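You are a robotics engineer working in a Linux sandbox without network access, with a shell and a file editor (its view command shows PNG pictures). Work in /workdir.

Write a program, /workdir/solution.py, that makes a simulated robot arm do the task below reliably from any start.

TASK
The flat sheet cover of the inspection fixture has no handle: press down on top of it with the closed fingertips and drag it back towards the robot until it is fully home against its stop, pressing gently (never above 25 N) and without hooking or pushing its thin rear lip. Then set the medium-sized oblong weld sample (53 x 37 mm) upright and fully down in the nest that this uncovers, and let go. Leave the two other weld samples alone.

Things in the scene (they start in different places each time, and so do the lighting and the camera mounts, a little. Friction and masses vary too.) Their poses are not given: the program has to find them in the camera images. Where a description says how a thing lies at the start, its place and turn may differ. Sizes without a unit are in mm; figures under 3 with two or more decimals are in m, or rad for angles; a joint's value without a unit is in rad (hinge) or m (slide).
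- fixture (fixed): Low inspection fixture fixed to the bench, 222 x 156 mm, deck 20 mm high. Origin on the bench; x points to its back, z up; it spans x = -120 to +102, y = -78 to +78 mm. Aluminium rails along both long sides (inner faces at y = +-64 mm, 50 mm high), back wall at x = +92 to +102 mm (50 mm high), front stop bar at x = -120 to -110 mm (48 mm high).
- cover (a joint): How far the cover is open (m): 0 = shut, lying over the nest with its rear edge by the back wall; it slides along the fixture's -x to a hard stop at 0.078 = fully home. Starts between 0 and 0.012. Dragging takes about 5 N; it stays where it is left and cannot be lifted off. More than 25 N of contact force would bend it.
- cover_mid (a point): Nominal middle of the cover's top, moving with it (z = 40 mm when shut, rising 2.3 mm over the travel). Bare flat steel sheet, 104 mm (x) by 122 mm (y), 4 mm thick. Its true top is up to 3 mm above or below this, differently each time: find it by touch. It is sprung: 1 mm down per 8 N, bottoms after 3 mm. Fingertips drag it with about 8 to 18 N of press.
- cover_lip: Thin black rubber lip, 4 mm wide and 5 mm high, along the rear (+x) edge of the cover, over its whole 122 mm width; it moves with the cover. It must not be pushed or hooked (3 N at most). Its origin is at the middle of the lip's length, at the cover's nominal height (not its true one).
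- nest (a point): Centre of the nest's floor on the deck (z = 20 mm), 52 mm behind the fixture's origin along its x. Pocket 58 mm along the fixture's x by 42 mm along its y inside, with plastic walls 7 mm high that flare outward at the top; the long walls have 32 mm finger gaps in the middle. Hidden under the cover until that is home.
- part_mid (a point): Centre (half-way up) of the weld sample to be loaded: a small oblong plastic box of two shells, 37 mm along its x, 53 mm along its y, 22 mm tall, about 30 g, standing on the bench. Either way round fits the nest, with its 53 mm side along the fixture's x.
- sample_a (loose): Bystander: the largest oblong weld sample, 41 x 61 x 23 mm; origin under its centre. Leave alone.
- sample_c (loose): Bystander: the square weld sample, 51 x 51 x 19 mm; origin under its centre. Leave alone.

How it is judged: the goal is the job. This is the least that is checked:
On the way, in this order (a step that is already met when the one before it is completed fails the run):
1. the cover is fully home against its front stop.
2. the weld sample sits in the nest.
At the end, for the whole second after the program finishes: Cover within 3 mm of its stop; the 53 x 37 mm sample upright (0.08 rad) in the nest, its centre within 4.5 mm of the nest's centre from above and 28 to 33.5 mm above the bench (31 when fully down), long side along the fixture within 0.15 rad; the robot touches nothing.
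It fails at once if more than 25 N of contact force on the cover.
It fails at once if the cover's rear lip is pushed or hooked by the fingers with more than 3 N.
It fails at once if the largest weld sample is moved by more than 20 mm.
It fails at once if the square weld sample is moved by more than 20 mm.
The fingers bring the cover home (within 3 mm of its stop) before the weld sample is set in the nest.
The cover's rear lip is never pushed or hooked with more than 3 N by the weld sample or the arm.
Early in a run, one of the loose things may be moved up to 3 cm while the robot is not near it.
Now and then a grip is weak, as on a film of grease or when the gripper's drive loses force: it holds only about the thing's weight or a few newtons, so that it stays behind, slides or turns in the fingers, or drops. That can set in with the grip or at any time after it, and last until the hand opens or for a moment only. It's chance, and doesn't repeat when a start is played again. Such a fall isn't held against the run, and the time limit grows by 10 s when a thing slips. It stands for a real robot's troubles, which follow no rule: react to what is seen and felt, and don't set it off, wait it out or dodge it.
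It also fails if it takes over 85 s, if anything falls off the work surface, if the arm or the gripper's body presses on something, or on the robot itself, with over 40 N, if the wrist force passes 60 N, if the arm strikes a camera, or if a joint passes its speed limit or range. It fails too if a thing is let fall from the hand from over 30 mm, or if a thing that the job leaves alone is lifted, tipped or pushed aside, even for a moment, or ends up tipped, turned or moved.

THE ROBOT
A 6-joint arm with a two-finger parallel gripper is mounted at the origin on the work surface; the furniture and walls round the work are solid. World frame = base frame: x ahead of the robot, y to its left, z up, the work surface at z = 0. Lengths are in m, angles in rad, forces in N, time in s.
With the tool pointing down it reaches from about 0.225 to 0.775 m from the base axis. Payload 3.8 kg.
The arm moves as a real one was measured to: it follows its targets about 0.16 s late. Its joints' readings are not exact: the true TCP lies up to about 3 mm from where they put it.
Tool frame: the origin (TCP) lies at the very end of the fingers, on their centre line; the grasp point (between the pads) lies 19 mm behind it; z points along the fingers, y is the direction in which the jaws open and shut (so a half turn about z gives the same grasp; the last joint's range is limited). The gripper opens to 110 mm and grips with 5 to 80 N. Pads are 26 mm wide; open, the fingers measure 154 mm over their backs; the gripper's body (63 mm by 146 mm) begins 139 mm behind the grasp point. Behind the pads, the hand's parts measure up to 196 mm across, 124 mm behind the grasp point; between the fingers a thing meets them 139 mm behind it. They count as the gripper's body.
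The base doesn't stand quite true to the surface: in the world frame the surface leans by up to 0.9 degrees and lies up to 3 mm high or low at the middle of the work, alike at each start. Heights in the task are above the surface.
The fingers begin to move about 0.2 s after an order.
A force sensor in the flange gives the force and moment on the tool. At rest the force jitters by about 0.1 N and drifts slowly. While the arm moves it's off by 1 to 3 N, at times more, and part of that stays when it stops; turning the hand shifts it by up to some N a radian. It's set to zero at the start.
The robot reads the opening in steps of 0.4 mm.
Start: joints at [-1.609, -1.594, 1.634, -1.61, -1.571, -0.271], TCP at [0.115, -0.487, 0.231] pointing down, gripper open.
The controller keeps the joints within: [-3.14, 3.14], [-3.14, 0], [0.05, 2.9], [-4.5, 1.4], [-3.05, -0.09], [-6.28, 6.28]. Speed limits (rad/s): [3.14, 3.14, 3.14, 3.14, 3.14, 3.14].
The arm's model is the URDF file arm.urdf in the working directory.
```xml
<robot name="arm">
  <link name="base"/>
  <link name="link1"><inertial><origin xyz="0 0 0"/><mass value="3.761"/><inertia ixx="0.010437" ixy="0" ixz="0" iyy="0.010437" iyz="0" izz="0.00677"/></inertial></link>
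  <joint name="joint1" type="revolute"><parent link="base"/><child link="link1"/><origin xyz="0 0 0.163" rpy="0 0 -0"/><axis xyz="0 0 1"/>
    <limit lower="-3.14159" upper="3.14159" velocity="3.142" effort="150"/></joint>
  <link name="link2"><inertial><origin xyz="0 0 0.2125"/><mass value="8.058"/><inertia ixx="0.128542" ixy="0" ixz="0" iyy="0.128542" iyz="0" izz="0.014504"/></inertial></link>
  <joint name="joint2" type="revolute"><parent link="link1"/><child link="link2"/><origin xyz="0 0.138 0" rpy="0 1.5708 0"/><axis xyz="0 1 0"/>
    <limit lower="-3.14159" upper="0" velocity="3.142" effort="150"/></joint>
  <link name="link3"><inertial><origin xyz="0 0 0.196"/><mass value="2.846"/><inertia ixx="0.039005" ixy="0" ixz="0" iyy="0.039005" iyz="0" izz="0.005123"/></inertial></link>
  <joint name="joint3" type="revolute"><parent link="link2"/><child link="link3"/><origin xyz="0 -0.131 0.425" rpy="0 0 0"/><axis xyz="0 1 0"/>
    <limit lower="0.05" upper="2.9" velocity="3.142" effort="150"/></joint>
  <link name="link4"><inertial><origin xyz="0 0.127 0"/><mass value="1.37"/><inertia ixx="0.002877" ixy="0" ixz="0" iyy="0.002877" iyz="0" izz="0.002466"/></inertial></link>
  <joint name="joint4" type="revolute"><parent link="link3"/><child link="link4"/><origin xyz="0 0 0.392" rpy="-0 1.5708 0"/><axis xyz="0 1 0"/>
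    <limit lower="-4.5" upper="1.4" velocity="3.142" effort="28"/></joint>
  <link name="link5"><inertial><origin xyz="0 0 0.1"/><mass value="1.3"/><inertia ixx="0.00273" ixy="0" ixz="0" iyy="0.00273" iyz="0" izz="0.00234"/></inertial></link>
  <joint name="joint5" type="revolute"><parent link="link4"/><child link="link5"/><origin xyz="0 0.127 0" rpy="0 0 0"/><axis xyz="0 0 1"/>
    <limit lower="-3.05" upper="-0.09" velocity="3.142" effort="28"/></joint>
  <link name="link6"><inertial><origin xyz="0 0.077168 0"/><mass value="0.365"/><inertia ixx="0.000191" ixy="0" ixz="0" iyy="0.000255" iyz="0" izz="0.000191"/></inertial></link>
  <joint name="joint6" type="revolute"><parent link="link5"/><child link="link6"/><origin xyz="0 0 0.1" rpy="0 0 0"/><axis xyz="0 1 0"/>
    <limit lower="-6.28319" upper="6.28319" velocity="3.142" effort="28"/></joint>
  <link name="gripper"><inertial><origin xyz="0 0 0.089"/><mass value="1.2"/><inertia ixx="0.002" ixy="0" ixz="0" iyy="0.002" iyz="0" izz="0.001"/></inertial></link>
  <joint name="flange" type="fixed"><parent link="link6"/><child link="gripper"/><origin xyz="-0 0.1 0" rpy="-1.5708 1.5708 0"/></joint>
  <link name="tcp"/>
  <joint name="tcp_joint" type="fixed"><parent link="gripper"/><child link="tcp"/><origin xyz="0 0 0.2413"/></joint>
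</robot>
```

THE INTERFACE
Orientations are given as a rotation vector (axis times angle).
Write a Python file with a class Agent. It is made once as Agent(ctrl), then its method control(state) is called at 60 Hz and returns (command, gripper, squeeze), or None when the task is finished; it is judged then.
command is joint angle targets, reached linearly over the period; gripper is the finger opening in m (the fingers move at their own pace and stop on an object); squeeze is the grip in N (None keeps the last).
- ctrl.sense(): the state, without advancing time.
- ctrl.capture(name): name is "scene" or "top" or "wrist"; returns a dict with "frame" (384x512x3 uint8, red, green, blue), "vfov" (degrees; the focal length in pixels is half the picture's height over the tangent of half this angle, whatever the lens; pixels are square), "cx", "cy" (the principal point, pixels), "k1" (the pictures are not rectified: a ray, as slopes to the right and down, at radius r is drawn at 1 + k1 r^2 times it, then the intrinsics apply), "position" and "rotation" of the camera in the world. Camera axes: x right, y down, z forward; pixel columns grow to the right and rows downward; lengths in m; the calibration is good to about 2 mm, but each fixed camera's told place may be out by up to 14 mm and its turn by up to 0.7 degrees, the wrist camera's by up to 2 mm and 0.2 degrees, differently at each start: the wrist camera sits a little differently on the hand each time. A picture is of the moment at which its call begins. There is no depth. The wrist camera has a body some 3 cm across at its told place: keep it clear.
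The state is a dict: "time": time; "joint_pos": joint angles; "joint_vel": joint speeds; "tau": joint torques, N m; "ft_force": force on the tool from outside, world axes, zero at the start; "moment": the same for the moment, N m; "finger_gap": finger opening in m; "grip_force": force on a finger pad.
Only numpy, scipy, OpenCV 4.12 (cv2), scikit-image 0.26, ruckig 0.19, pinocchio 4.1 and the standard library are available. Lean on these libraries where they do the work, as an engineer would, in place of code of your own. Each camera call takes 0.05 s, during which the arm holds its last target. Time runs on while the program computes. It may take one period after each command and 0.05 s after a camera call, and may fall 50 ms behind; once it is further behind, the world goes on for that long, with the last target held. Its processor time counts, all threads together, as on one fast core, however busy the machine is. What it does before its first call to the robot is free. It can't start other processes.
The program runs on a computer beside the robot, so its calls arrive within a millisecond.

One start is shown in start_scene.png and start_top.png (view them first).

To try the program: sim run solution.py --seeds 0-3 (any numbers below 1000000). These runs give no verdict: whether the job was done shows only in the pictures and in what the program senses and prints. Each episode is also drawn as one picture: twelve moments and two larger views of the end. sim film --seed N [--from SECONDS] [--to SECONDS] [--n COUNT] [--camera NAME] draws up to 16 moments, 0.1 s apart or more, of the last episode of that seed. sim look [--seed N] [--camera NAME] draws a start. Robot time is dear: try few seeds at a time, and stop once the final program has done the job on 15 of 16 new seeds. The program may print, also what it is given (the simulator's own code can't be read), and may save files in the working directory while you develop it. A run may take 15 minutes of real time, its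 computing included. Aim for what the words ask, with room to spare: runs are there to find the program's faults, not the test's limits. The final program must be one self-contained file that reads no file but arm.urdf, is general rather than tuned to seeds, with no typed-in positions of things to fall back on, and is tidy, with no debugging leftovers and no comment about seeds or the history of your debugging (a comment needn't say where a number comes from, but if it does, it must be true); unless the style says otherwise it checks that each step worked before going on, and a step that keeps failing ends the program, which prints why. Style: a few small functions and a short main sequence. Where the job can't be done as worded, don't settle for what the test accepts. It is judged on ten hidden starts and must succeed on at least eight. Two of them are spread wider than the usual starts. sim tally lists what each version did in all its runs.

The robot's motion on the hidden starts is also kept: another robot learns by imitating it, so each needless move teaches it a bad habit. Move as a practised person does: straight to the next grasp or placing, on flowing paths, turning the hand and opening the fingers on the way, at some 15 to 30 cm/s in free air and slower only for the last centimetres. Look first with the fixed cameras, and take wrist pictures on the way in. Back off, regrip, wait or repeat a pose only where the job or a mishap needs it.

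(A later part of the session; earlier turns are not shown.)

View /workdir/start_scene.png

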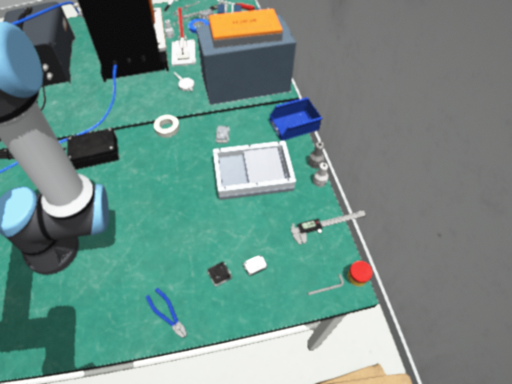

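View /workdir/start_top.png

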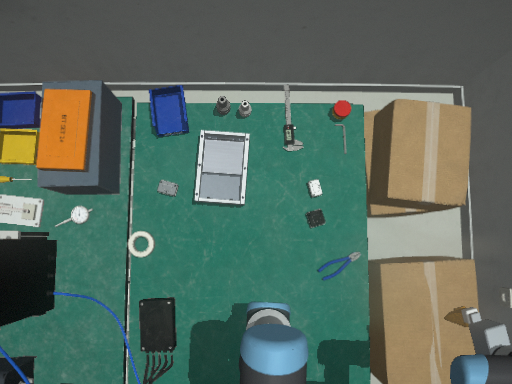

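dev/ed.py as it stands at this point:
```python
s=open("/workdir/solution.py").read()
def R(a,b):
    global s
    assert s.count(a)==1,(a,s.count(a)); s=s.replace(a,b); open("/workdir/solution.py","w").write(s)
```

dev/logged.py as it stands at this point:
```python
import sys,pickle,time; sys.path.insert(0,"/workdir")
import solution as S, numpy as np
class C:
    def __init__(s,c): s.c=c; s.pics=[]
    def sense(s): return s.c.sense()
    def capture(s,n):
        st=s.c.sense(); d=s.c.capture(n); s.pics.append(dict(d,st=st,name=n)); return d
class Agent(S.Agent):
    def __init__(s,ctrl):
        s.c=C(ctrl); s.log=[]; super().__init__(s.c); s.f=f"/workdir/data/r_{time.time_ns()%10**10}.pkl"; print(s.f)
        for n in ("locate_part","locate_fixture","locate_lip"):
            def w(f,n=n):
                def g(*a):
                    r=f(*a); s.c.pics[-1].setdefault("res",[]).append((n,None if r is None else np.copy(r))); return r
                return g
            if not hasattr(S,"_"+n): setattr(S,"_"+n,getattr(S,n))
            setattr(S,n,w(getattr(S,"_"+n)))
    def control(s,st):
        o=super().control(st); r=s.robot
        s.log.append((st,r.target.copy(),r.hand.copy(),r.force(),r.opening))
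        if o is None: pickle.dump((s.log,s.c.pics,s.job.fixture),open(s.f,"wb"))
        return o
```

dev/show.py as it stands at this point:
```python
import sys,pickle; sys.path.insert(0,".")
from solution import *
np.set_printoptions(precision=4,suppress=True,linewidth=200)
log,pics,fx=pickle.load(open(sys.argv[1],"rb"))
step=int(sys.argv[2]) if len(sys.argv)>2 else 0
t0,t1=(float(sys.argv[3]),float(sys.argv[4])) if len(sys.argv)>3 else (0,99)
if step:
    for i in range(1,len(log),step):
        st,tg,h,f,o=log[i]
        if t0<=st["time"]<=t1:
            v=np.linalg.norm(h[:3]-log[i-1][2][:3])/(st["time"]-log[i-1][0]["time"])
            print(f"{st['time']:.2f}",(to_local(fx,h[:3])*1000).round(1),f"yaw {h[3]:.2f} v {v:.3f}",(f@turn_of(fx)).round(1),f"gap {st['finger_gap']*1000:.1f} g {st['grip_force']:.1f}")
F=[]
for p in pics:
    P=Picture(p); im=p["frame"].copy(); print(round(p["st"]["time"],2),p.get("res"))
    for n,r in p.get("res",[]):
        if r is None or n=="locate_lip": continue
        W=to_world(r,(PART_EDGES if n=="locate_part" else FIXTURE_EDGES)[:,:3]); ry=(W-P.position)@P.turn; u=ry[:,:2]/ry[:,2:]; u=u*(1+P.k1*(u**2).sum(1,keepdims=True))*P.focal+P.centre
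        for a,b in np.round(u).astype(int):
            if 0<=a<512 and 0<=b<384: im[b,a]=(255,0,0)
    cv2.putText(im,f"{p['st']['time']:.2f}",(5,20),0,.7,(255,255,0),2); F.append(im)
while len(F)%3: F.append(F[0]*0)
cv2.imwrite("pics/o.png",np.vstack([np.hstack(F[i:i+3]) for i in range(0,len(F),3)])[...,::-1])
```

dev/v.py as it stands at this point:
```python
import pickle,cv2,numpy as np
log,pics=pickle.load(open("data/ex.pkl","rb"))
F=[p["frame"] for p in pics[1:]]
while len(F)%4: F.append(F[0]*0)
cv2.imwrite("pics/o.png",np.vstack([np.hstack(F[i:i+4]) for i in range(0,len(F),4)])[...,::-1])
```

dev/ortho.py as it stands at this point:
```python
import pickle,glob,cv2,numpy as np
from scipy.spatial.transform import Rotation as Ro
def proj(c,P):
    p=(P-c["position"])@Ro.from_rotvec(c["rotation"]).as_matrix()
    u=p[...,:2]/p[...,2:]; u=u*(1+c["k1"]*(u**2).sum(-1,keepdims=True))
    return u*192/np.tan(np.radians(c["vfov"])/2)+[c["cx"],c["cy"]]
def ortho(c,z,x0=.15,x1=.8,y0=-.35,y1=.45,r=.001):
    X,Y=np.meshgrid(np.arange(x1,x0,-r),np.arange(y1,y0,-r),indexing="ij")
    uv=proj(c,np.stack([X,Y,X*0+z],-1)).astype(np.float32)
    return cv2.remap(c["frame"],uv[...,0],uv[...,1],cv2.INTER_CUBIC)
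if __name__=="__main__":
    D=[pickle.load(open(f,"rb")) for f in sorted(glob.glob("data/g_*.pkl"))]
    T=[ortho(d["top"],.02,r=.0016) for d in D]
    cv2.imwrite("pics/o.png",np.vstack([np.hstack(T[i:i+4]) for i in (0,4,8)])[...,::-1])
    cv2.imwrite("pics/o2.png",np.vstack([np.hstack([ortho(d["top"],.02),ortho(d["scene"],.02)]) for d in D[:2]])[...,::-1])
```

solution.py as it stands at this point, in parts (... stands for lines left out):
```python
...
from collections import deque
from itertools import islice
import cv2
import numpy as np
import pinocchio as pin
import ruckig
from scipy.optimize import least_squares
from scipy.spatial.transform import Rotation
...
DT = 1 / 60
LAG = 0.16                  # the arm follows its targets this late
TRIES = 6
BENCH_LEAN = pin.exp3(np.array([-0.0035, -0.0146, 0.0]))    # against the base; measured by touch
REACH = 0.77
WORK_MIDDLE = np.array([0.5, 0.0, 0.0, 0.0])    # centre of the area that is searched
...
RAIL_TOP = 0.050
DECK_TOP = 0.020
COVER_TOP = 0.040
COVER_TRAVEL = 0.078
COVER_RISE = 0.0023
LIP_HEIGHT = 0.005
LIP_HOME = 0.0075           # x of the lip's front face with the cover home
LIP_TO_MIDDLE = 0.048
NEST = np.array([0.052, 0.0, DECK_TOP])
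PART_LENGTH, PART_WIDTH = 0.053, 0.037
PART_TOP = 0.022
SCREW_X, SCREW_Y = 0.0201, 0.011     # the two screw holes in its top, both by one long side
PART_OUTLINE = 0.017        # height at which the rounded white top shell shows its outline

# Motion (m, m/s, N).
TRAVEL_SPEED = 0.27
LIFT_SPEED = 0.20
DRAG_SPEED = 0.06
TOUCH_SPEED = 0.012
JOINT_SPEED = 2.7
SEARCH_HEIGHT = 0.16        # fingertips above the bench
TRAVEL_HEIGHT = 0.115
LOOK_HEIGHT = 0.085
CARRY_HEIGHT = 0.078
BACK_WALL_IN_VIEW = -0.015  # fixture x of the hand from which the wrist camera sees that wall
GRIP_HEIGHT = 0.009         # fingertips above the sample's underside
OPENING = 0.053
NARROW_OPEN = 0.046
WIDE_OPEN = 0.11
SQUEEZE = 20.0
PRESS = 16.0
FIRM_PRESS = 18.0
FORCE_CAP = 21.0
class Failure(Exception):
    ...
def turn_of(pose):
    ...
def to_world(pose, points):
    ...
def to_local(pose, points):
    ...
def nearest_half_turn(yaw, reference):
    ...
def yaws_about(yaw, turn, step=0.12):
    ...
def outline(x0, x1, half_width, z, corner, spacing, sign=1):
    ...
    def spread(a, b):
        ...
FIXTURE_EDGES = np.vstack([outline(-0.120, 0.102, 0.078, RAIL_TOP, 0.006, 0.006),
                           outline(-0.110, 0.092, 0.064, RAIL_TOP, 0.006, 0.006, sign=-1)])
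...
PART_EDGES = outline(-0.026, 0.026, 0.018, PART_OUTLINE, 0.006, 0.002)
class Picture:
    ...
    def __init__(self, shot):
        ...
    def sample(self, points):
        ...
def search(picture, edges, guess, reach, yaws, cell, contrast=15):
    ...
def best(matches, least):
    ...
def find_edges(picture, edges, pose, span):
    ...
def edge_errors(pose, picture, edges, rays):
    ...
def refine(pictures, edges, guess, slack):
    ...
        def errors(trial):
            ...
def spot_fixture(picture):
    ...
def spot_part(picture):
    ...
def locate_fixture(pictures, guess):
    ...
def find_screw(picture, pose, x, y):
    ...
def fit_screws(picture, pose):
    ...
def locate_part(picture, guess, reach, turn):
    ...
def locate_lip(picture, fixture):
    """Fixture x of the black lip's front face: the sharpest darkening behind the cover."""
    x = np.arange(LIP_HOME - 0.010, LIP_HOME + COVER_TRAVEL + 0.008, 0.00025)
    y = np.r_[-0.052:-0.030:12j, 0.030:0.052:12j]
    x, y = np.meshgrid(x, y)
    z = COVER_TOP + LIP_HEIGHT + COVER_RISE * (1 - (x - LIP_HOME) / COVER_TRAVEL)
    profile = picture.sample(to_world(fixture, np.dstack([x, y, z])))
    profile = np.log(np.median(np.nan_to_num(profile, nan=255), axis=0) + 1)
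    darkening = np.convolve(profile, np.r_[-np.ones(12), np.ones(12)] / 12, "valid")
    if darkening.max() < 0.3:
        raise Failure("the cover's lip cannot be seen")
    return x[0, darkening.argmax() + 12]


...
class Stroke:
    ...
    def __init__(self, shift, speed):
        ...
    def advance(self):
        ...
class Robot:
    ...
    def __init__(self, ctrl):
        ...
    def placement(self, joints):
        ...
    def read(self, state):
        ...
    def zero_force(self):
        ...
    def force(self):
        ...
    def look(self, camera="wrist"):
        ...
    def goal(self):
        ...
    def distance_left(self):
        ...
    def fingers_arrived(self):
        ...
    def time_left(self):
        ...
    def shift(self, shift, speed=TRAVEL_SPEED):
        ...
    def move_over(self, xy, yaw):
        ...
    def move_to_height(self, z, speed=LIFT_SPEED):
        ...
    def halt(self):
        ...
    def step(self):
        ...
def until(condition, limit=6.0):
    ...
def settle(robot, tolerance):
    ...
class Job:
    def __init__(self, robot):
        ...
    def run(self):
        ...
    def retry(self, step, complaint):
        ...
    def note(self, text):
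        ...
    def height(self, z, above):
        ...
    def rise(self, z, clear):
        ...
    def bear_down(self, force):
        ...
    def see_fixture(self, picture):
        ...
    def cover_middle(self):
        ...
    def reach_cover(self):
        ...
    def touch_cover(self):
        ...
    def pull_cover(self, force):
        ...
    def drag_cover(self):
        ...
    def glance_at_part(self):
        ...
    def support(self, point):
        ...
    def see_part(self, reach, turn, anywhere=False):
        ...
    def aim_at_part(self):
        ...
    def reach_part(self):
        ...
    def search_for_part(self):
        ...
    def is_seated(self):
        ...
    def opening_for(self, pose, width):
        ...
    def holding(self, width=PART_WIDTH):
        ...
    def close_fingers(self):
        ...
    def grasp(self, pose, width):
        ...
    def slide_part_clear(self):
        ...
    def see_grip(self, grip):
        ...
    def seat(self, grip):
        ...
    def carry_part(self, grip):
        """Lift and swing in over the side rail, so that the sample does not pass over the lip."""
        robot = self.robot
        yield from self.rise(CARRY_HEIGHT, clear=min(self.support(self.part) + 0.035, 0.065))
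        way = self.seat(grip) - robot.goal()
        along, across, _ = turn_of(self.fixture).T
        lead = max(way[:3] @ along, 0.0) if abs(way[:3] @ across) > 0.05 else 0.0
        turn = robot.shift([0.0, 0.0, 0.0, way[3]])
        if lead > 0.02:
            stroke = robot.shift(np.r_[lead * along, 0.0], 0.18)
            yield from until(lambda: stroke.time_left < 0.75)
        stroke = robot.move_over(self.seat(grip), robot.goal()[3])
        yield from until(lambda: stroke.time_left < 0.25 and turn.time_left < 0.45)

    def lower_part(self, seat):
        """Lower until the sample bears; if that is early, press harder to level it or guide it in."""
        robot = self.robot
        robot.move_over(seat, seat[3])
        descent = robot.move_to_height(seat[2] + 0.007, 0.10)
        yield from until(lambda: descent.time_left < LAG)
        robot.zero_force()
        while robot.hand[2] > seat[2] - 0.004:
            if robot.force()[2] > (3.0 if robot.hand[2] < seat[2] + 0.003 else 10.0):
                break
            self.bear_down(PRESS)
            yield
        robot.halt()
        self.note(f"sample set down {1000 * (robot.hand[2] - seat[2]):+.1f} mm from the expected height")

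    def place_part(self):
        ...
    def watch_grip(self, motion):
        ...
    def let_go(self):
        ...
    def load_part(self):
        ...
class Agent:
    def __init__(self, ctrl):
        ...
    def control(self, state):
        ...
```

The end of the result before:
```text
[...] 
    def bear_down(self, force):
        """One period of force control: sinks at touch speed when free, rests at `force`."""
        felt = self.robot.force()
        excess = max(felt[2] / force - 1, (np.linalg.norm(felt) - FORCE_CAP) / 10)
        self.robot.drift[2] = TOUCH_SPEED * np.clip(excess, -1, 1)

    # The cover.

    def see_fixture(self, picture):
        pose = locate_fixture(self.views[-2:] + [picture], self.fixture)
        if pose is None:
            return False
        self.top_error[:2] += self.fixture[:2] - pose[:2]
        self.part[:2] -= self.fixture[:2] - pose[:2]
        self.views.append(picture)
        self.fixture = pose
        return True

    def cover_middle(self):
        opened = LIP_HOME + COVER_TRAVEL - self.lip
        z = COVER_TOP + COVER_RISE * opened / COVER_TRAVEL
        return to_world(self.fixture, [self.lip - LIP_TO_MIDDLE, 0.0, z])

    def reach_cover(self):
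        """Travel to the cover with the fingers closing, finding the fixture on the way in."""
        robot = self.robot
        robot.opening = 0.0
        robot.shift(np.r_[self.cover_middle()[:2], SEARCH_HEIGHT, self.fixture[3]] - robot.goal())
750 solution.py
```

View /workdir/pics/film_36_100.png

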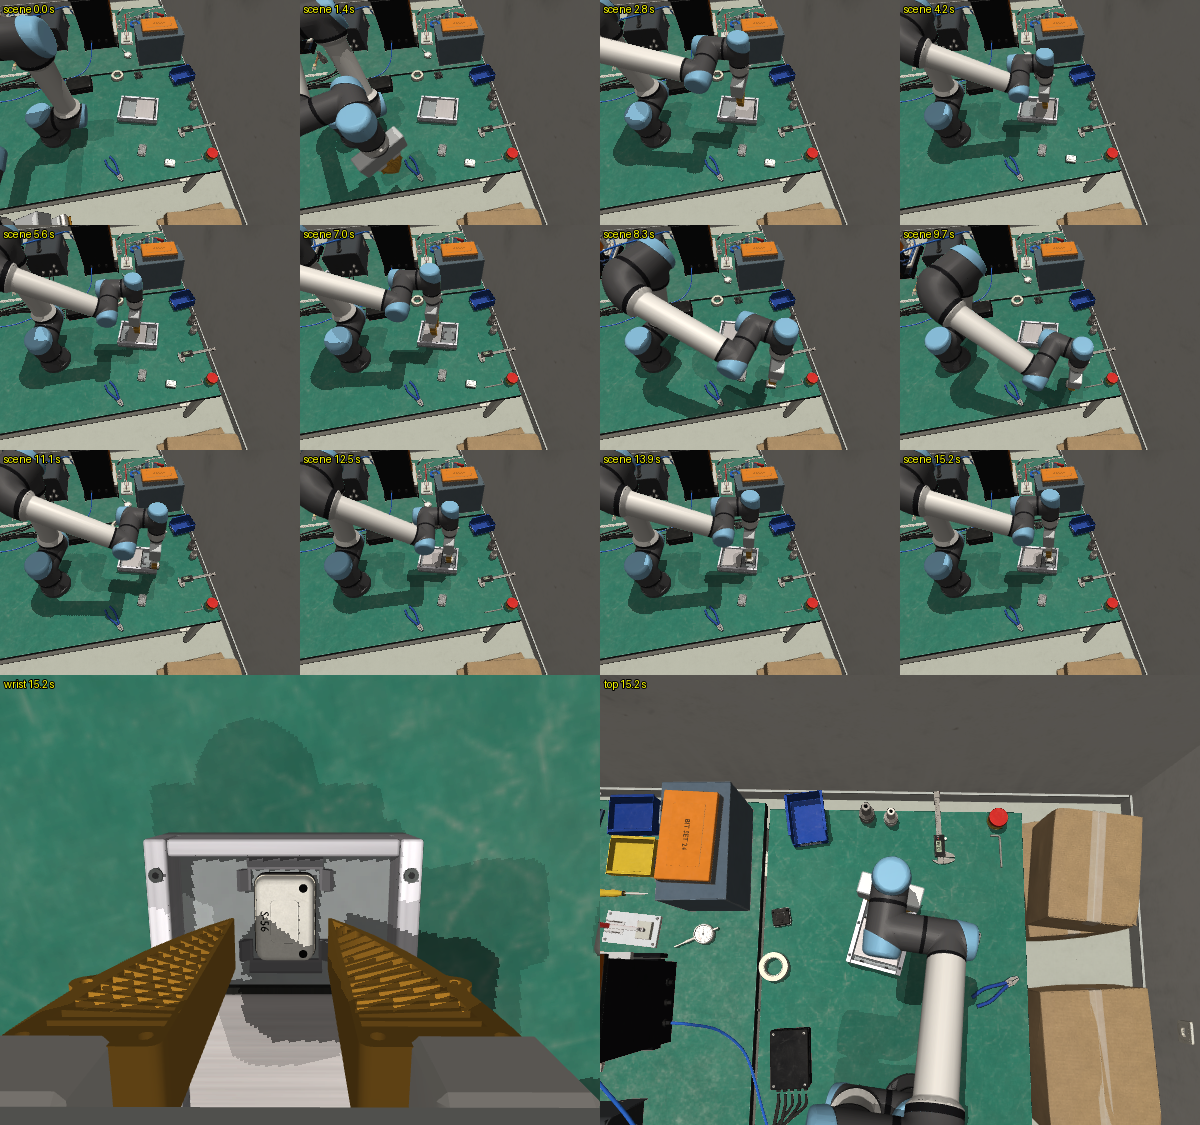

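```bash
cd /workdir; python3 - <<'E'
import sys,glob,pickle; sys.path.insert(0,".")
from solution import *
out=[]
for f in glob.glob("data/r_*.pkl"):
    log,pics,fx=pickle.load(open(f,"rb"))
    for p in pics:
        if any(n=="locate_lip" for n,_ in p.get("res",[])):
            x,y=np.meshgrid(np.arange(LIP_HOME-.01,LIP_HOME+.086,.00025),np.r_[-0.052:-0.030:12j,0.030:0.052:12j])
            pr=np.log(np.median(np.nan_to_num(Picture(p).sample(to_world(fx,np.dstack([x,y,x*0+.046]))),nan=255),axis=0)+1)
            d=np.convolve(pr,np.r_[-np.ones(12),np.ones(12)]/12,"valid"); k=d.argmax(); m=d[k]; d[max(k-14,0):k+15]=0
            out.append((round(d.max()/m,2),round(m,2),round(d.max(),2),round(x[0,k+12],4),round(x[0,d.argmax()+12],4),f[-14:]))
for o in sorted(out)[-5:]: print(*o)
print(len(out),min(o[1] for o in out))
E
md5sum solution.py; sim run solution.py --seeds 104-109
```

```text
0.16 1.34 0.21 0.08 0.0358 3744538608.pkl
0.19 1.25 0.24 0.0795 0.0323 5225882687.pkl
0.21 1.21 0.25 0.0795 0.0303 2988911107.pkl
0.31 1.01 0.32 0.0785 0.0248 8642573201.pkl
0.74 0.96 0.71 0.0783 0.029 2671179737.pkl
34 0.85
2e80486ce6d3e6917a43aa9d3566f681  solution.py
seed 104: ran (13.93 s, 0.13 s of it while the program computed)
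  peaks (forces smoothed over 0.04 s; joint_speed as a share of its limit): {'wrist_N': 17.43, 'joint_speed': 0.36}
  printed:
      6.2 s: cover -0.2 mm from its stop
     11.7 s: sample set down -0.1 mm from the expected height
     12.6 s: sample in the nest, off by (+0.6, +0.0) mm and +0.00 rad
     12.6 s: done
seed 105: ran (15.62 s, 0.13 s of it while the program computed)
  peaks (forces smoothed over 0.04 s; joint_speed as a share of its limit): {'wrist_N': 17.93, 'joint_speed': 0.22}
  printed:
      7.0 s: cover +0.0 mm from its stop
     13.4 s: sample set down -0.6 mm from the expected height
     14.3 s: sample in the nest, off by (+0.4, -0.2) mm and -0.00 rad
     14.3 s: done
seed 106: ran (14.67 s, 0.12 s of it while the program computed)
  peaks (forces smoothed over 0.04 s; joint_speed as a share of its limit): {'wrist_N': 17.58, 'joint_speed': 0.53}
  printed:
      6.5 s: cover +0.0 mm from its stop
     12.4 s: sample set down -0.7 mm from the expected height
     13.3 s: sample in the nest, off by (+0.4, -0.2) mm and +0.00 rad
     13.3 s: done
seed 107: ran (17.59 s, 0.09 s of it while the program computed)
  peaks (forces smoothed over 0.04 s; joint_speed as a share of its limit): {'wrist_N': 17.83, 'joint_speed': 0.58}
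  printed:
      7.1 s: cover +0.0 mm from its stop
     15.3 s: sample set down -4.2 mm from the expected height
     16.2 s: sample in the nest, off by (+0.0, -0.2) mm and -0.00 rad
     16.2 s: done
seed 108: ran (15.58 s, 0.1 s of it while the program computed)
  peaks (forces smoothed over 0.04 s; joint_speed as a share of its limit): {'wrist_N': 17.92, 'joint_speed': 0.52}
  printed:
      6.3 s: cover -0.2 mm from its stop
     13.3 s: sample set down -0.3 mm from the expected height
     14.2 s: sample in the nest, off by (+0.6, -0.4) mm and +0.00 rad
     14.2 s: done
seed 109: ran (15.38 s, 0.08 s of it while the program computed)
  peaks (forces smoothed over 0.04 s; joint_speed as a share of its limit): {'wrist_N': 18.24, 'joint_speed': 0.32}
  printed:
      6.8 s: cover -0.2 mm from its stop
     13.2 s: sample set down +0.1 mm from the expected height
     14.0 s: sample in the nest, off by (+0.4, -0.1) mm and +0.01 rad
     14.0 s: done
seed 104 drawn, picture: /workdir/pics/film_42_104.png
seed 105 drawn, picture: /workdir/pics/film_42_105.png
seed 106 drawn, picture: /workdir/pics/film_42_106.png
seed 107 drawn, picture: /workdir/pics/film_42_107.png
seed 108 drawn, picture: /workdir/pics/film_42_108.png
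seed 109 drawn, picture: /workdir/pics/film_42_109.png
6 run
```

```bash
cd /workdir; python3 - <<'E'
import sys,glob,pickle; sys.path.insert(0,".")
import solution as S
old=S.locate_lip
sys.path.insert(0,"dev")
from ed import R
R('''the sharpest darkening behind the cover."""''','''a darkening that ends darker than any shadow."""''')
R('''    darkening = np.convolve(profile, np.r_[-np.ones(12), np.ones(12)] / 12, "valid")
    if darkening.max() < 0.3:
        raise Failure("the cover's lip cannot be seen")
    return x[0, darkening.argmax() + 12]
''','''    bands = np.convolve(profile, np.ones(12) / 12, "valid")
    before, after = bands[:-12], bands[12:]
    edge = np.argmax(before - 2 * after)
    if before[edge] - after[edge] < 0.3:
        raise Failure("the cover's lip cannot be seen")
    return x[0, edge + 12]
''')
R('''        self.note(f"sample set down {1000 * (robot.hand[2] - seat[2]):+.1f} mm from the expected height")
''','''        self.note(f"sample set down {1000 * (robot.hand[2] - seat[2]):+.1f} mm from the expected height,"
                  f" gripped with {robot.state['grip_force']:.0f} N")
''')
R("SCREW_X, SCREW_Y = 0.0201, 0.011     #","SCREW_X, SCREW_Y = 0.0201, 0.011    #")
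ns={}; exec(open("solution.py").read(),ns); import numpy as np
D=[];M=[]
for f in glob.glob("data/r_*.pkl"):
    log,pics,fx=pickle.load(open(f,"rb"))
    for p in pics:
        if any(n=="locate_lip" for n,_ in p.get("res",[])):
            P=S.Picture(p); D.append(1000*(ns["locate_lip"](P,fx)-old(P,fx)))
            x,y=np.meshgrid(np.arange(S.LIP_HOME-.01,S.LIP_HOME+.086,.00025),np.r_[-0.052:-0.030:12j,0.030:0.052:12j])
            b=np.convolve(np.log(np.median(np.nan_to_num(P.sample(S.to_world(fx,np.dstack([x,y,x*0+.046]))),nan=255),axis=0)+1),np.ones(12)/12,"valid")
            d=b[:-12]-2*b[12:]; k=d.argmax(); m=d[k]; d[max(k-14,0):k+15]=-99; M.append(m-d.max())
print(np.round(D,2),np.round(sorted(M)[:4],2))
E
```

View /workdir/pics/film_42_107.png

```text
[0.25 0.   0.25 0.   0.   0.   0.25 0.   0.25 0.25 0.25 0.25 0.   0.
 0.25 0.   0.   0.25 0.   0.25 0.25 0.   0.25 0.25 0.   0.   0.25 0.
 0.25 0.25 0.25 0.   0.   0.  ] [0.29 0.78 0.8  0.83]
```

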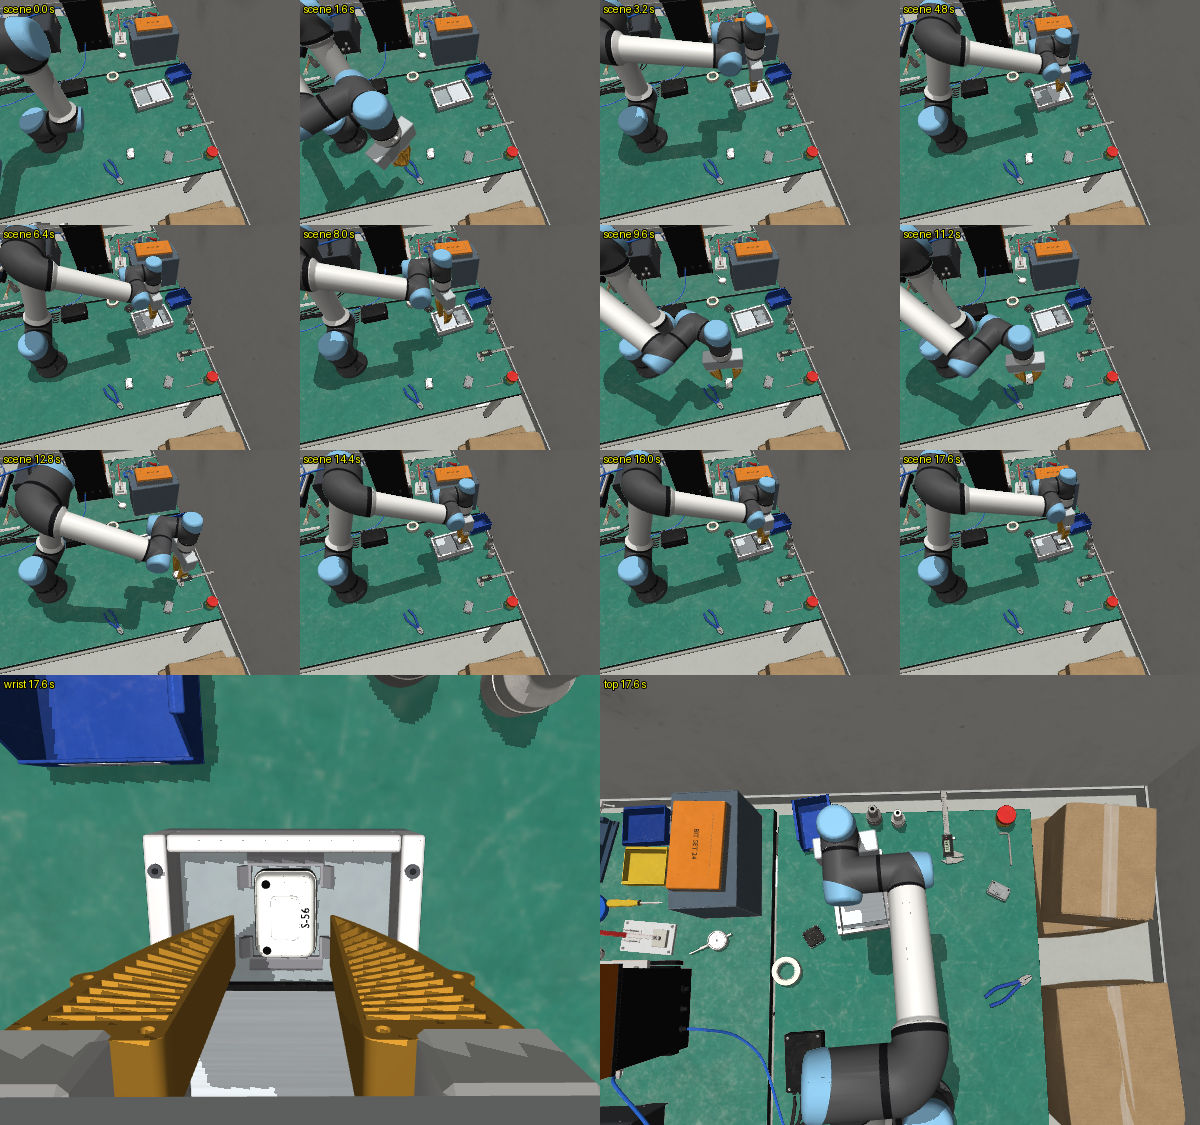

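```bash
cd /workdir; PYTHONPATH=dev python3 - <<'E'
import ed
from ed import R
def between(a,b,new):
    s=ed.s; i=s.index(a); j=s.index(b,i); R(s[i:j],new)
between("        way = self.seat(grip) - robot.goal()","        yield from until(lambda: stroke.time_left < 0.25",'''        seat = self.seat(grip)
        turn = robot.shift([0.0, 0.0, 0.0, seat[3] - robot.goal()[3]])
        x, y, _ = to_local(self.fixture, robot.hand[:3])
        if x < NEST[0] - 0.04 and abs(y) > 0.064:
            beside_nest = to_world(self.fixture, [NEST[0], np.copysign(0.10, y), 0.0])
            stroke = robot.move_over(beside_nest, seat[3])
            yield from until(lambda: stroke.time_left < 0.5)
        stroke = robot.move_over(seat, seat[3])
''')
E
python3 - <<'E'
import sys,glob,pickle; sys.path.insert(0,".")
import solution as S, numpy as np
for f in glob.glob("data/r_*.pkl"):
    log,pics,fx=pickle.load(open(f,"rb"))
    for p in pics:
        if any(n=="locate_lip" for n,_ in p.get("res",[])):
            P=S.Picture(p)
            x,y=np.meshgrid(np.arange(S.LIP_HOME-.01,S.LIP_HOME+.086,.00025),np.r_[-0.052:-0.030:12j,0.030:0.052:12j])
            pr=np.median(np.nan_to_num(P.sample(S.to_world(fx,np.dstack([x,y,x*0+.046]))),nan=255),axis=0)
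            b=np.convolve(np.log(pr+1),np.ones(12)/12,"valid")
            d=b[:-12]-2*b[12:]; k=d.argmax(); m=d[k]; d[max(k-14,0):k+15]=-99
            if m-d.max()<.6: print(f,p["st"]["time"],x[0,k+12],x[0,d.argmax()+12],m-d.max(),pr[::4].round())
E
sim run dev/logged.py --seeds 107 | tee out.txt; python3 dev/show.py $(grep -o '/workdir/data/r_.*pkl' out.txt) 8 10.8 15 | head -34
```

```text
data/r_2674306858.pkl 3.6667 0.08350000000000007 0.0005000000000000022 0.2871860663096104 [ 44.  44.  44.  44.  43.  45.  45.  45.  45.  44.  44.  45.  46.  45.
  50.  53.  96. 109. 126. 152. 152. 151. 150. 152. 152. 150. 149. 148.
 148. 149. 149. 149. 148. 146. 146. 147. 148. 148. 149. 151. 151. 149.
 151. 153. 156. 191. 192. 191. 192. 191. 190. 191. 189. 188. 189. 191.
 190. 191. 191. 189. 190. 192. 190. 191. 191. 191. 191. 191. 192. 191.
 190. 189. 189. 193. 194. 192. 191. 194. 193. 191. 189. 187. 187. 189.
 191. 188.  94.  73.  75.  75.  90. 158. 154. 107. 126. 185.]
seed 107: ran (16.16 s, 0.11 s of it while the program computed)
  peaks (forces smoothed over 0.04 s; joint_speed as a share of its limit): {'wrist_N': 17.77, 'joint_speed': 0.68}
  printed:
    /workdir/data/r_8668432117.pkl
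      7.1 s: cover +0.0 mm from its stop
     13.9 s: sample set down +3.8 mm from the expected height, gripped with 20 N
     14.8 s: sample in the nest, off by (+0.7, -0.2) mm and +0.00 rad
     14.8 s: done
seed 107 drawn, picture: /workdir/pics/film_43_107.png
1 run
10.88 [-249.6 -330.9   14.3] yaw 1.50 v 0.070 [ 0.1  0.2 -1. ] gap 35.0 g 20.0
11.01 [-249.3 -331.1   29.8] yaw 1.50 v 0.149 [ 0.4  1.2 -1.4] gap 35.0 g 20.0
11.14 [-247.3 -330.5   51.6] yaw 1.49 v 0.165 [-1.2 -0.7 -0.9] gap 35.0 g 20.0
11.28 [-238.8 -324.6   68.8] yaw 1.43 v 0.150 [-0.9 -1.1 -0.8] gap 35.0 g 20.0
11.41 [-220.6 -310.9   75.8] yaw 1.29 v 0.212 [-0.4 -0.2 -0.3] gap 35.0 g 20.0
11.54 [-195.1 -291.4   77.2] yaw 1.10 v 0.256 [ 0.8 -0.1 -0.2] gap 35.0 g 20.0
11.68 [-167.2 -270.1   77.3] yaw 0.90 v 0.266 [ 2.   0.2 -1.1] gap 35.0 g 20.0
11.81 [-138.8 -248.3   77.1] yaw 0.69 v 0.271 [ 2.4 -0.5 -0.9] gap 35.0 g 20.0
11.94 [-110.2 -226.4   76.8] yaw 0.48 v 0.271 [ 2.5 -0.1 -0.4] gap 35.0 g 20.0
12.07 [ -81.6 -204.5   76.6] yaw 0.30 v 0.268 [ 1.7 -1.4 -2.4] gap 35.0 g 20.0
12.21 [ -53.  -182.6   76.3] yaw 0.19 v 0.270 [ 2.5 -1.1 -0.8] gap 35.0 g 20.0
12.34 [ -24.4 -160.7   76. ] yaw 0.14 v 0.269 [ 2.9  0.7 -0.9] gap 35.0 g 20.0
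12.47 [   4.  -138.4   75.7] yaw 0.13 v 0.269 [ 3.6 -1.9 -0.7] gap 35.0 g 20.0
12.61 [  28.9 -113.    75.4] yaw 0.13 v 0.264 [ 3.5 -1.5 -0.9] gap 35.0 g 20.0
12.74 [ 44.9 -82.7  75.2] yaw 0.13 v 0.254 [ 5.  -1.7 -1.3] gap 35.0 g 20.0
12.88 [ 51.2 -50.3  75.2] yaw 0.13 v 0.235 [ 4.  -1.1 -0.2] gap 35.8 g 10.8
13.06 [ 52.4 -17.5  75.4] yaw 0.13 v 0.118 [ 2.9 -1.1  0.3] gap 34.6 g 20.0
13.19 [52.3 -5.3 73.8] yaw 0.13 v 0.072 [ 3.3 -0.3  0.4] gap 34.6 g 20.0
13.32 [52.1 -0.6 65.7] yaw 0.13 v 0.082 [ 3.1 -0.7  0.2] gap 34.6 g 20.0
13.46 [51.8  0.4 53.5] yaw 0.13 v 0.096 [-0.2 -0.4  0.3] gap 34.6 g 20.0
13.59 [51.5  0.7 41.9] yaw 0.13 v 0.074 [-0.4 -0.2 -1. ] gap 34.6 g 20.0
13.72 [51.3  0.7 35.8] yaw 0.13 v 0.030 [ 0.2 -0.6 -1. ] gap 34.6 g 20.0
13.86 [51.6  0.7 33.7] yaw 0.13 v 0.011 [-0.5 -0.6  4.6] gap 34.6 g 20.0
13.99 [51.9  0.7 32.8] yaw 0.13 v 0.003 [-2.5 -0.6 13.3] gap 34.6 g 20.0
14.12 [51.9  0.7 33.2] yaw 0.13 v 0.005 [ 0.9 -0.8  3.8] gap 34.6 g 20.0
14.26 [51.4  0.7 32.9] yaw 0.13 v 0.001 [ 0.2 -0.5 -0.4] gap 44.7 g 0.0
14.39 [51.3  0.7 34. ] yaw 0.13 v 0.020 [ 0.  -0.7 -1.1] gap 45.8 g 0.0
14.53 [51.3  0.6 42.5] yaw 0.13 v 0.098 [ 0.8  0.2 -1.8] gap 45.8 g 0.0
14.66 [51.8  0.6 59.5] yaw 0.13 v 0.138 [ 0.6  0.1 -0.7] gap 45.8 g 0.0
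14.79 [52.3  0.5 75.8] yaw 0.13 v 0.094 [-0.2 -0.6  0.4] gap 45.8 g 0.0
0.0 None
3.33 [('locate_fixture', array([ 0.5863,  0.171 , -0.003 ,  0.1309]))]
3.99 [('locate_fixture', array([ 0.5861,  0.1708, -0.0025,  0.1312])), ('locate_lip', array(0.0825))]
7.09 [('locate_lip', array(0.0075))]
```

```bash
cd /workdir; PYTHONPATH=dev python3 - <<'E'
from ed import R
R("def locate_lip(picture, fixture):","def locate_lip(picture, fixture, hand):")
R('''    x = np.arange(LIP_HOME - 0.010, LIP_HOME + COVER_TRAVEL + 0.008, 0.00025)
''','''    past_fingers = to_local(fixture, hand[:3])[0] + 0.010
    x = np.arange(max(LIP_HOME - 0.010, past_fingers), LIP_HOME + COVER_TRAVEL + 0.008, 0.00025)
''')
R("locate_lip(picture, self.fixture)","locate_lip(picture, self.fixture, robot.hand)")
R("locate_lip(robot.look(), self.fixture)","locate_lip(robot.look(), self.fixture, robot.hand)")
E
md5sum solution.py; sim run solution.py --seeds 200-205 | grep -v drawn
```

```text
0b50d0f883b122385c8b858fa308b6e6  solution.py
seed 200: ran (14.82 s, 0.12 s of it while the program computed)
  peaks (forces smoothed over 0.04 s; joint_speed as a share of its limit): {'wrist_N': 17.62, 'joint_speed': 0.24}
  printed:
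      6.2 s: cover -0.2 mm from its stop
     12.6 s: sample set down -0.3 mm from the expected height, gripped with 20 N
     13.5 s: sample in the nest, off by (+0.2, +0.1) mm and -0.00 rad
     13.5 s: done
seed 201: ran (15.33 s, 0.12 s of it while the program computed)
  peaks (forces smoothed over 0.04 s; joint_speed as a share of its limit): {'wrist_N': 17.7, 'joint_speed': 0.33}
  printed:
      6.5 s: cover +0.0 mm from its stop
     13.1 s: sample set down -0.3 mm from the expected height, gripped with 20 N
     14.0 s: sample in the nest, off by (+0.6, -0.3) mm and +0.01 rad
     14.0 s: done
seed 202: ran (15.17 s, 0.08 s of it while the program computed)
  peaks (forces smoothed over 0.04 s; joint_speed as a share of its limit): {'wrist_N': 17.82, 'joint_speed': 0.66}
  printed:
      6.4 s: cover +0.3 mm from its stop
     12.9 s: sample set down -0.2 mm from the expected height, gripped with 20 N
     13.8 s: sample in the nest, off by (+0.5, -0.3) mm and +0.00 rad
     13.8 s: done
seed 203: ran (14.09 s, 0.14 s of it while the program computed)
  peaks (forces smoothed over 0.04 s; joint_speed as a share of its limit): {'wrist_N': 17.71, 'joint_speed': 0.35}
  printed:
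      6.7 s: cover -0.5 mm from its stop
     11.8 s: sample set down -0.3 mm from the expected height, gripped with 20 N
     12.7 s: sample in the nest, off by (+0.3, -0.2) mm and -0.00 rad
     12.7 s: done
seed 204: ran (15.82 s, 0.08 s of it while the program computed)
  peaks (forces smoothed over 0.04 s; joint_speed as a share of its limit): {'wrist_N': 17.63, 'joint_speed': 0.42}
  printed:
      6.6 s: cover +0.3 mm from its stop
     13.6 s: sample set down -0.3 mm from the expected height, gripped with 20 N
     14.5 s: sample in the nest, off by (+0.4, -0.3) mm and -0.00 rad
     14.5 s: done
seed 205: ran (15.04 s, 0.23 s of it while the program computed)
  peaks (forces smoothed over 0.04 s; joint_speed as a share of its limit): {'wrist_N': 17.99, 'joint_speed': 0.2}
  printed:
      6.5 s: cover -0.5 mm from its stop
     12.8 s: sample set down -0.5 mm from the expected height, gripped with 20 N
     13.7 s: sample in the nest, off by (+0.4, -0.5) mm and -0.00 rad
     13.7 s: done
6 run
```

```bash
cd /workdir; sim run solution.py --seeds 206-210 | grep -v drawn;  sim run solution.py --seeds 211-215 | grep -v drawn
python3 - <<'E'
import cv2,glob,numpy as np
T=[];U=[]
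for s in range(200,216):
    im=cv2.imread(glob.glob(f"pics/film_*_{s}.png")[0]); t=im[790:1050,120:480].copy(); cv2.putText(t,str(s),(5,22),0,.7,(0,255,255),2); T.append(t)
    a=im[40:200,90:240]; b=im[490:650,990:1140]; u=cv2.resize(np.hstack([a,b]),None,fx=1.6,fy=1.6); cv2.putText(u,str(s),(5,22),0,.7,(0,255,255),2); U.append(u)
cv2.imwrite("pics/o.png",np.vstack([np.hstack(T[i:i+4]) for i in range(0,16,4)]))
cv2.imwrite("pics/o2.png",np.vstack([np.hstack(U[i:i+4]) for i in range(0,16,4)]))
E
sim tally | tail -30
```

View /workdir/pics/o.png

View /workdir/pics/o2.png

```text
seed 206: ran (15.68 s, 0.1 s of it while the program computed)
  peaks (forces smoothed over 0.04 s; joint_speed as a share of its limit): {'wrist_N': 17.74, 'joint_speed': 0.44}
  printed:
      6.8 s: cover -0.2 mm from its stop
     13.4 s: sample set down -0.3 mm from the expected height, gripped with 20 N
     14.3 s: sample in the nest, off by (+0.1, -0.4) mm and +0.00 rad
     14.3 s: done
seed 207: ran (14.71 s, 0.11 s of it while the program computed)
  peaks (forces smoothed over 0.04 s; joint_speed as a share of its limit): {'wrist_N': 17.79, 'joint_speed': 0.66}
  printed:
      6.3 s: cover +0.0 mm from its stop
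     12.5 s: sample set down -0.3 mm from the expected height, gripped with 20 N
     13.4 s: sample in the nest, off by (+0.7, -0.3) mm and -0.01 rad
     13.4 s: done
seed 208: ran (14.28 s, 0.13 s of it while the program computed)
  peaks (forces smoothed over 0.04 s; joint_speed as a share of its limit): {'wrist_N': 17.59, 'joint_speed': 0.44}
  printed:
      6.6 s: cover +0.0 mm from its stop
     12.0 s: sample set down -0.3 mm from the expected height, gripped with 20 N
     12.9 s: sample in the nest, off by (+0.6, -0.4) mm and +0.00 rad
     12.9 s: done
seed 209: ran (14.75 s, 0.07 s of it while the program computed)
  peaks (forces smoothed over 0.04 s; joint_speed as a share of its limit): {'wrist_N': 17.62, 'joint_speed': 0.52}
  printed:
      6.8 s: cover +0.0 mm from its stop
     12.5 s: sample set down -0.2 mm from the expected height, gripped with 20 N
     13.4 s: sample in the nest, off by (+0.6, -0.2) mm and +0.01 rad
     13.4 s: done
seed 210: ran (16.87 s, 0.22 s of it while the program computed)
  peaks (forces smoothed over 0.04 s; joint_speed as a share of its limit): {'wrist_N': 17.91, 'joint_speed': 0.27}
  printed:
      6.1 s: cover -0.2 mm from its stop
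      9.8 s: the sample slipped out of the fingers
     14.6 s: sample set down -0.5 mm from the expected height, gripped with 20 N
     15.5 s: sample in the nest, off by (+0.4, -0.3) mm and -0.00 rad
     15.5 s: done
5 run
seed 211: ran (15.07 s, 0.17 s of it while the program computed)
  peaks (forces smoothed over 0.04 s; joint_speed as a share of its limit): {'wrist_N': 18.14, 'joint_speed': 0.23}
  printed:
      6.5 s: cover -0.5 mm from its stop
     12.8 s: sample set down -0.3 mm from the expected height, gripped with 20 N
     13.7 s: sample in the nest, off by (+0.2, -0.1) mm and -0.00 rad
     13.7 s: done
seed 212: ran (16.97 s, 0.12 s of it while the program computed)
  peaks (forces smoothed over 0.04 s; joint_speed as a share of its limit): {'wrist_N': 18.16, 'joint_speed': 0.32}
  printed:
      6.5 s: cover -0.2 mm from its stop
     12.9 s: sample set down -0.4 mm from the expected height, gripped with 20 N
     14.1 s: searching for the sample
     15.6 s: sample in the nest, off by (+0.5, -0.3) mm and +0.01 rad
     15.6 s: done
seed 213: ran (14.62 s, 0.11 s of it while the program computed)
  peaks (forces smoothed over 0.04 s; joint_speed as a share of its limit): {'wrist_N': 17.67, 'joint_speed': 0.24}
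  printed:
      6.1 s: cover +0.0 mm from its stop
     12.4 s: sample set down -0.5 mm from the expected height, gripped with 20 N
     13.3 s: sample in the nest, off by (+0.6, -0.1) mm and +0.00 rad
     13.3 s: done
seed 214: ran (14.4 s, 0.07 s of it while the program computed)
  peaks (forces smoothed over 0.04 s; joint_speed as a share of its limit): {'wrist_N': 17.87, 'joint_speed': 0.31}
  printed:
      6.2 s: cover +0.3 mm from its stop
     12.2 s: sample set down +0.1 mm from the expected height, gripped with 20 N
     13.1 s: sample in the nest, off by (+0.4, -0.2) mm and -0.00 rad
     13.1 s: done
seed 215: ran (14.54 s, 0.11 s of it while the program computed)
  peaks (forces smoothed over 0.04 s; joint_speed as a share of its limit): {'wrist_N': 17.81, 'joint_speed': 0.2}
  printed:
      6.4 s: cover +0.5 mm from its stop
     12.3 s: sample set down -0.4 mm from the expected height, gripped with 20 N
     13.2 s: sample in the nest, off by (+0.2, -0.2) mm and -0.00 rad
     13.2 s: done
5 run
versions 1-3: 14 runs
version 4, dev/logged.py: 7 runs, on seeds 0-4,107; peak wrist force 18 N, highest fall 0 mm, largest shift of a thing to be left alone 0 mm
version 5, dev/drop_a.py: 1 runs, on seeds 5; peak wrist force 0 N, highest fall 0 mm, largest shift of a thing to be left alone 0 mm
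version 6, dev/drop_b.py: 1 runs, on seeds 4; peak wrist force 0 N, highest fall 0 mm, largest shift of a thing to be left alone 0 mm
version 7, dev/drop_c.py: 1 runs, on seeds 6; peak wrist force 0 N, highest fall 0 mm, largest shift of a thing to be left alone 0 mm
version 8, dev/drop_a.py: 1 runs, on seeds 5; peak wrist force 18 N, highest fall 12 mm, largest shift of a thing to be left alone 0 mm
version 9, dev/drop_b.py: 1 runs, on seeds 4; peak wrist force 18 N, highest fall 42 mm, largest shift of a thing to be left alone 0 mm
version 10, dev/drop_c.py: 3 runs, on seeds 6; peak wrist force 62 N, highest fall 34 mm, largest shift of a thing to be left alone 0 mm
version 11, dev/drop_d.py: 2 runs, on seeds 7-8; peak wrist force 18 N, highest fall 36 mm, largest shift of a thing to be left alone 0 mm
version 12, dev/drop_e.py: 1 runs, on seeds 8; peak wrist force 18 N, highest fall 38 mm, largest shift of a thing to be left alone 0 mm
version 13, dev/drop_d.py: 1 runs, on seeds 5; peak wrist force 18 N, highest fall 21 mm, largest shift of a thing to be left alone 0 mm
version 14, solution.py: 10 runs, on seeds 100-109; peak wrist force 18 N, highest fall 0 mm, largest shift of a thing to be left alone 0 mm
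version 15, solution.py as it stands: 16 runs, on seeds 200-215; peak wrist force 18 N, highest fall 0 mm, largest shift of a thing to be left alone 0 mm
```

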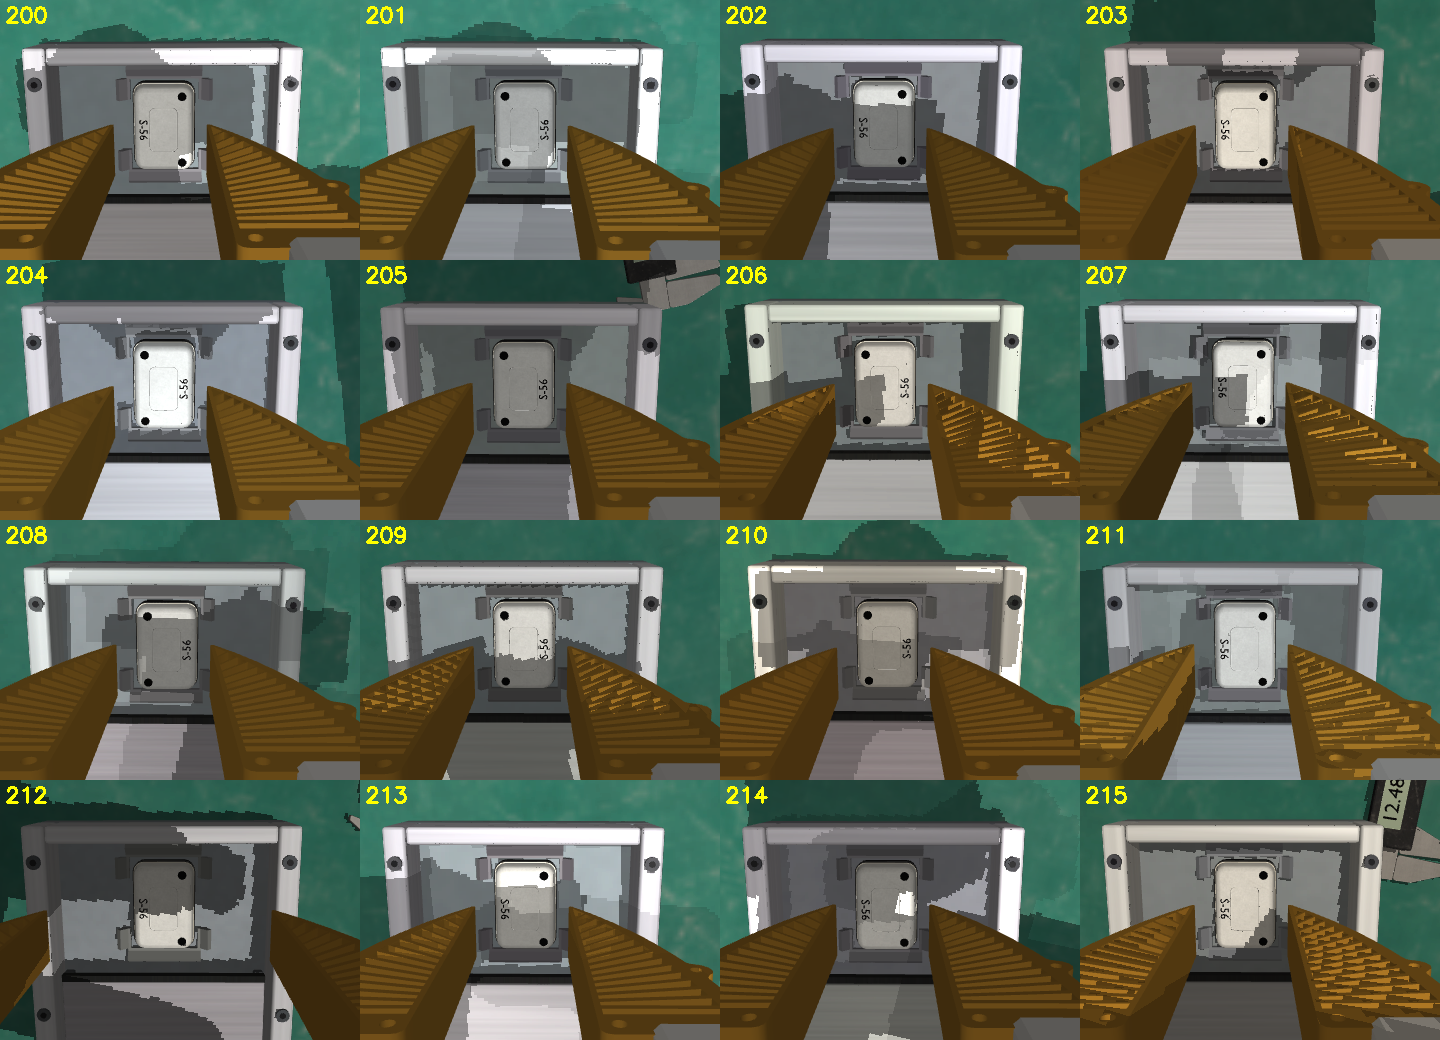

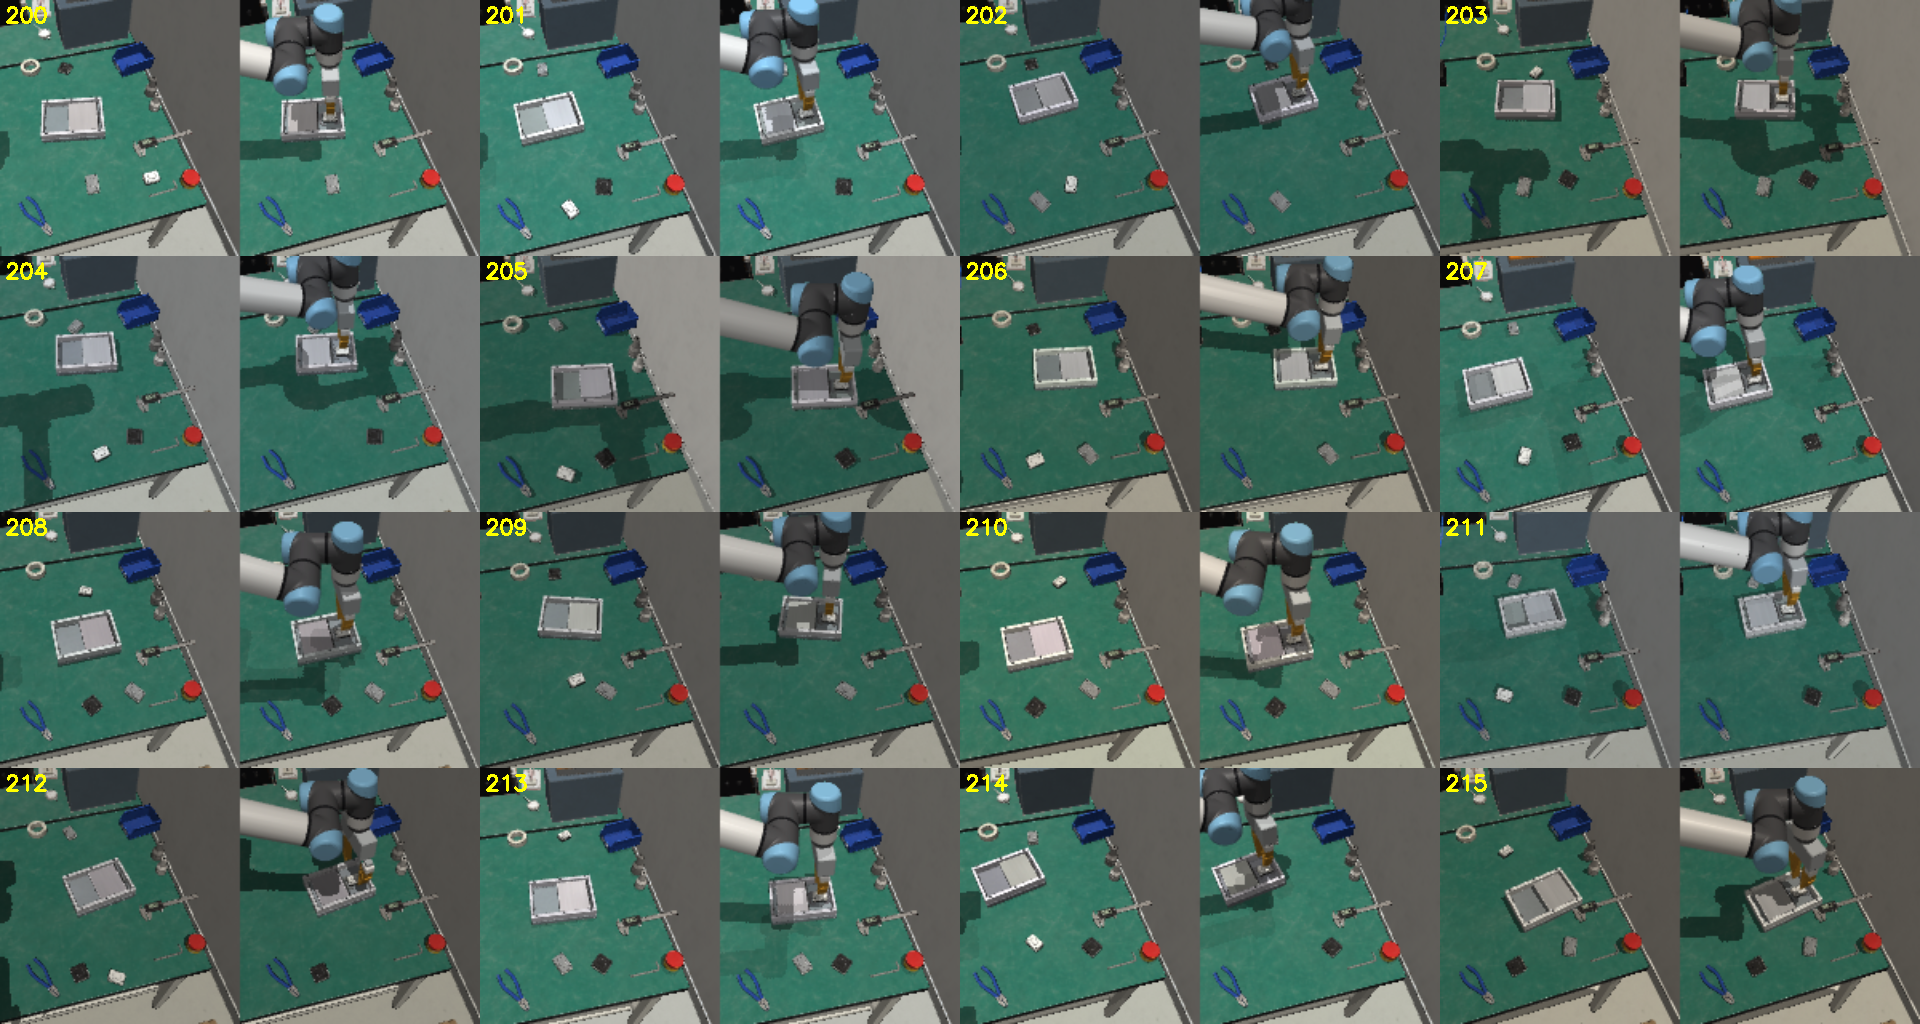

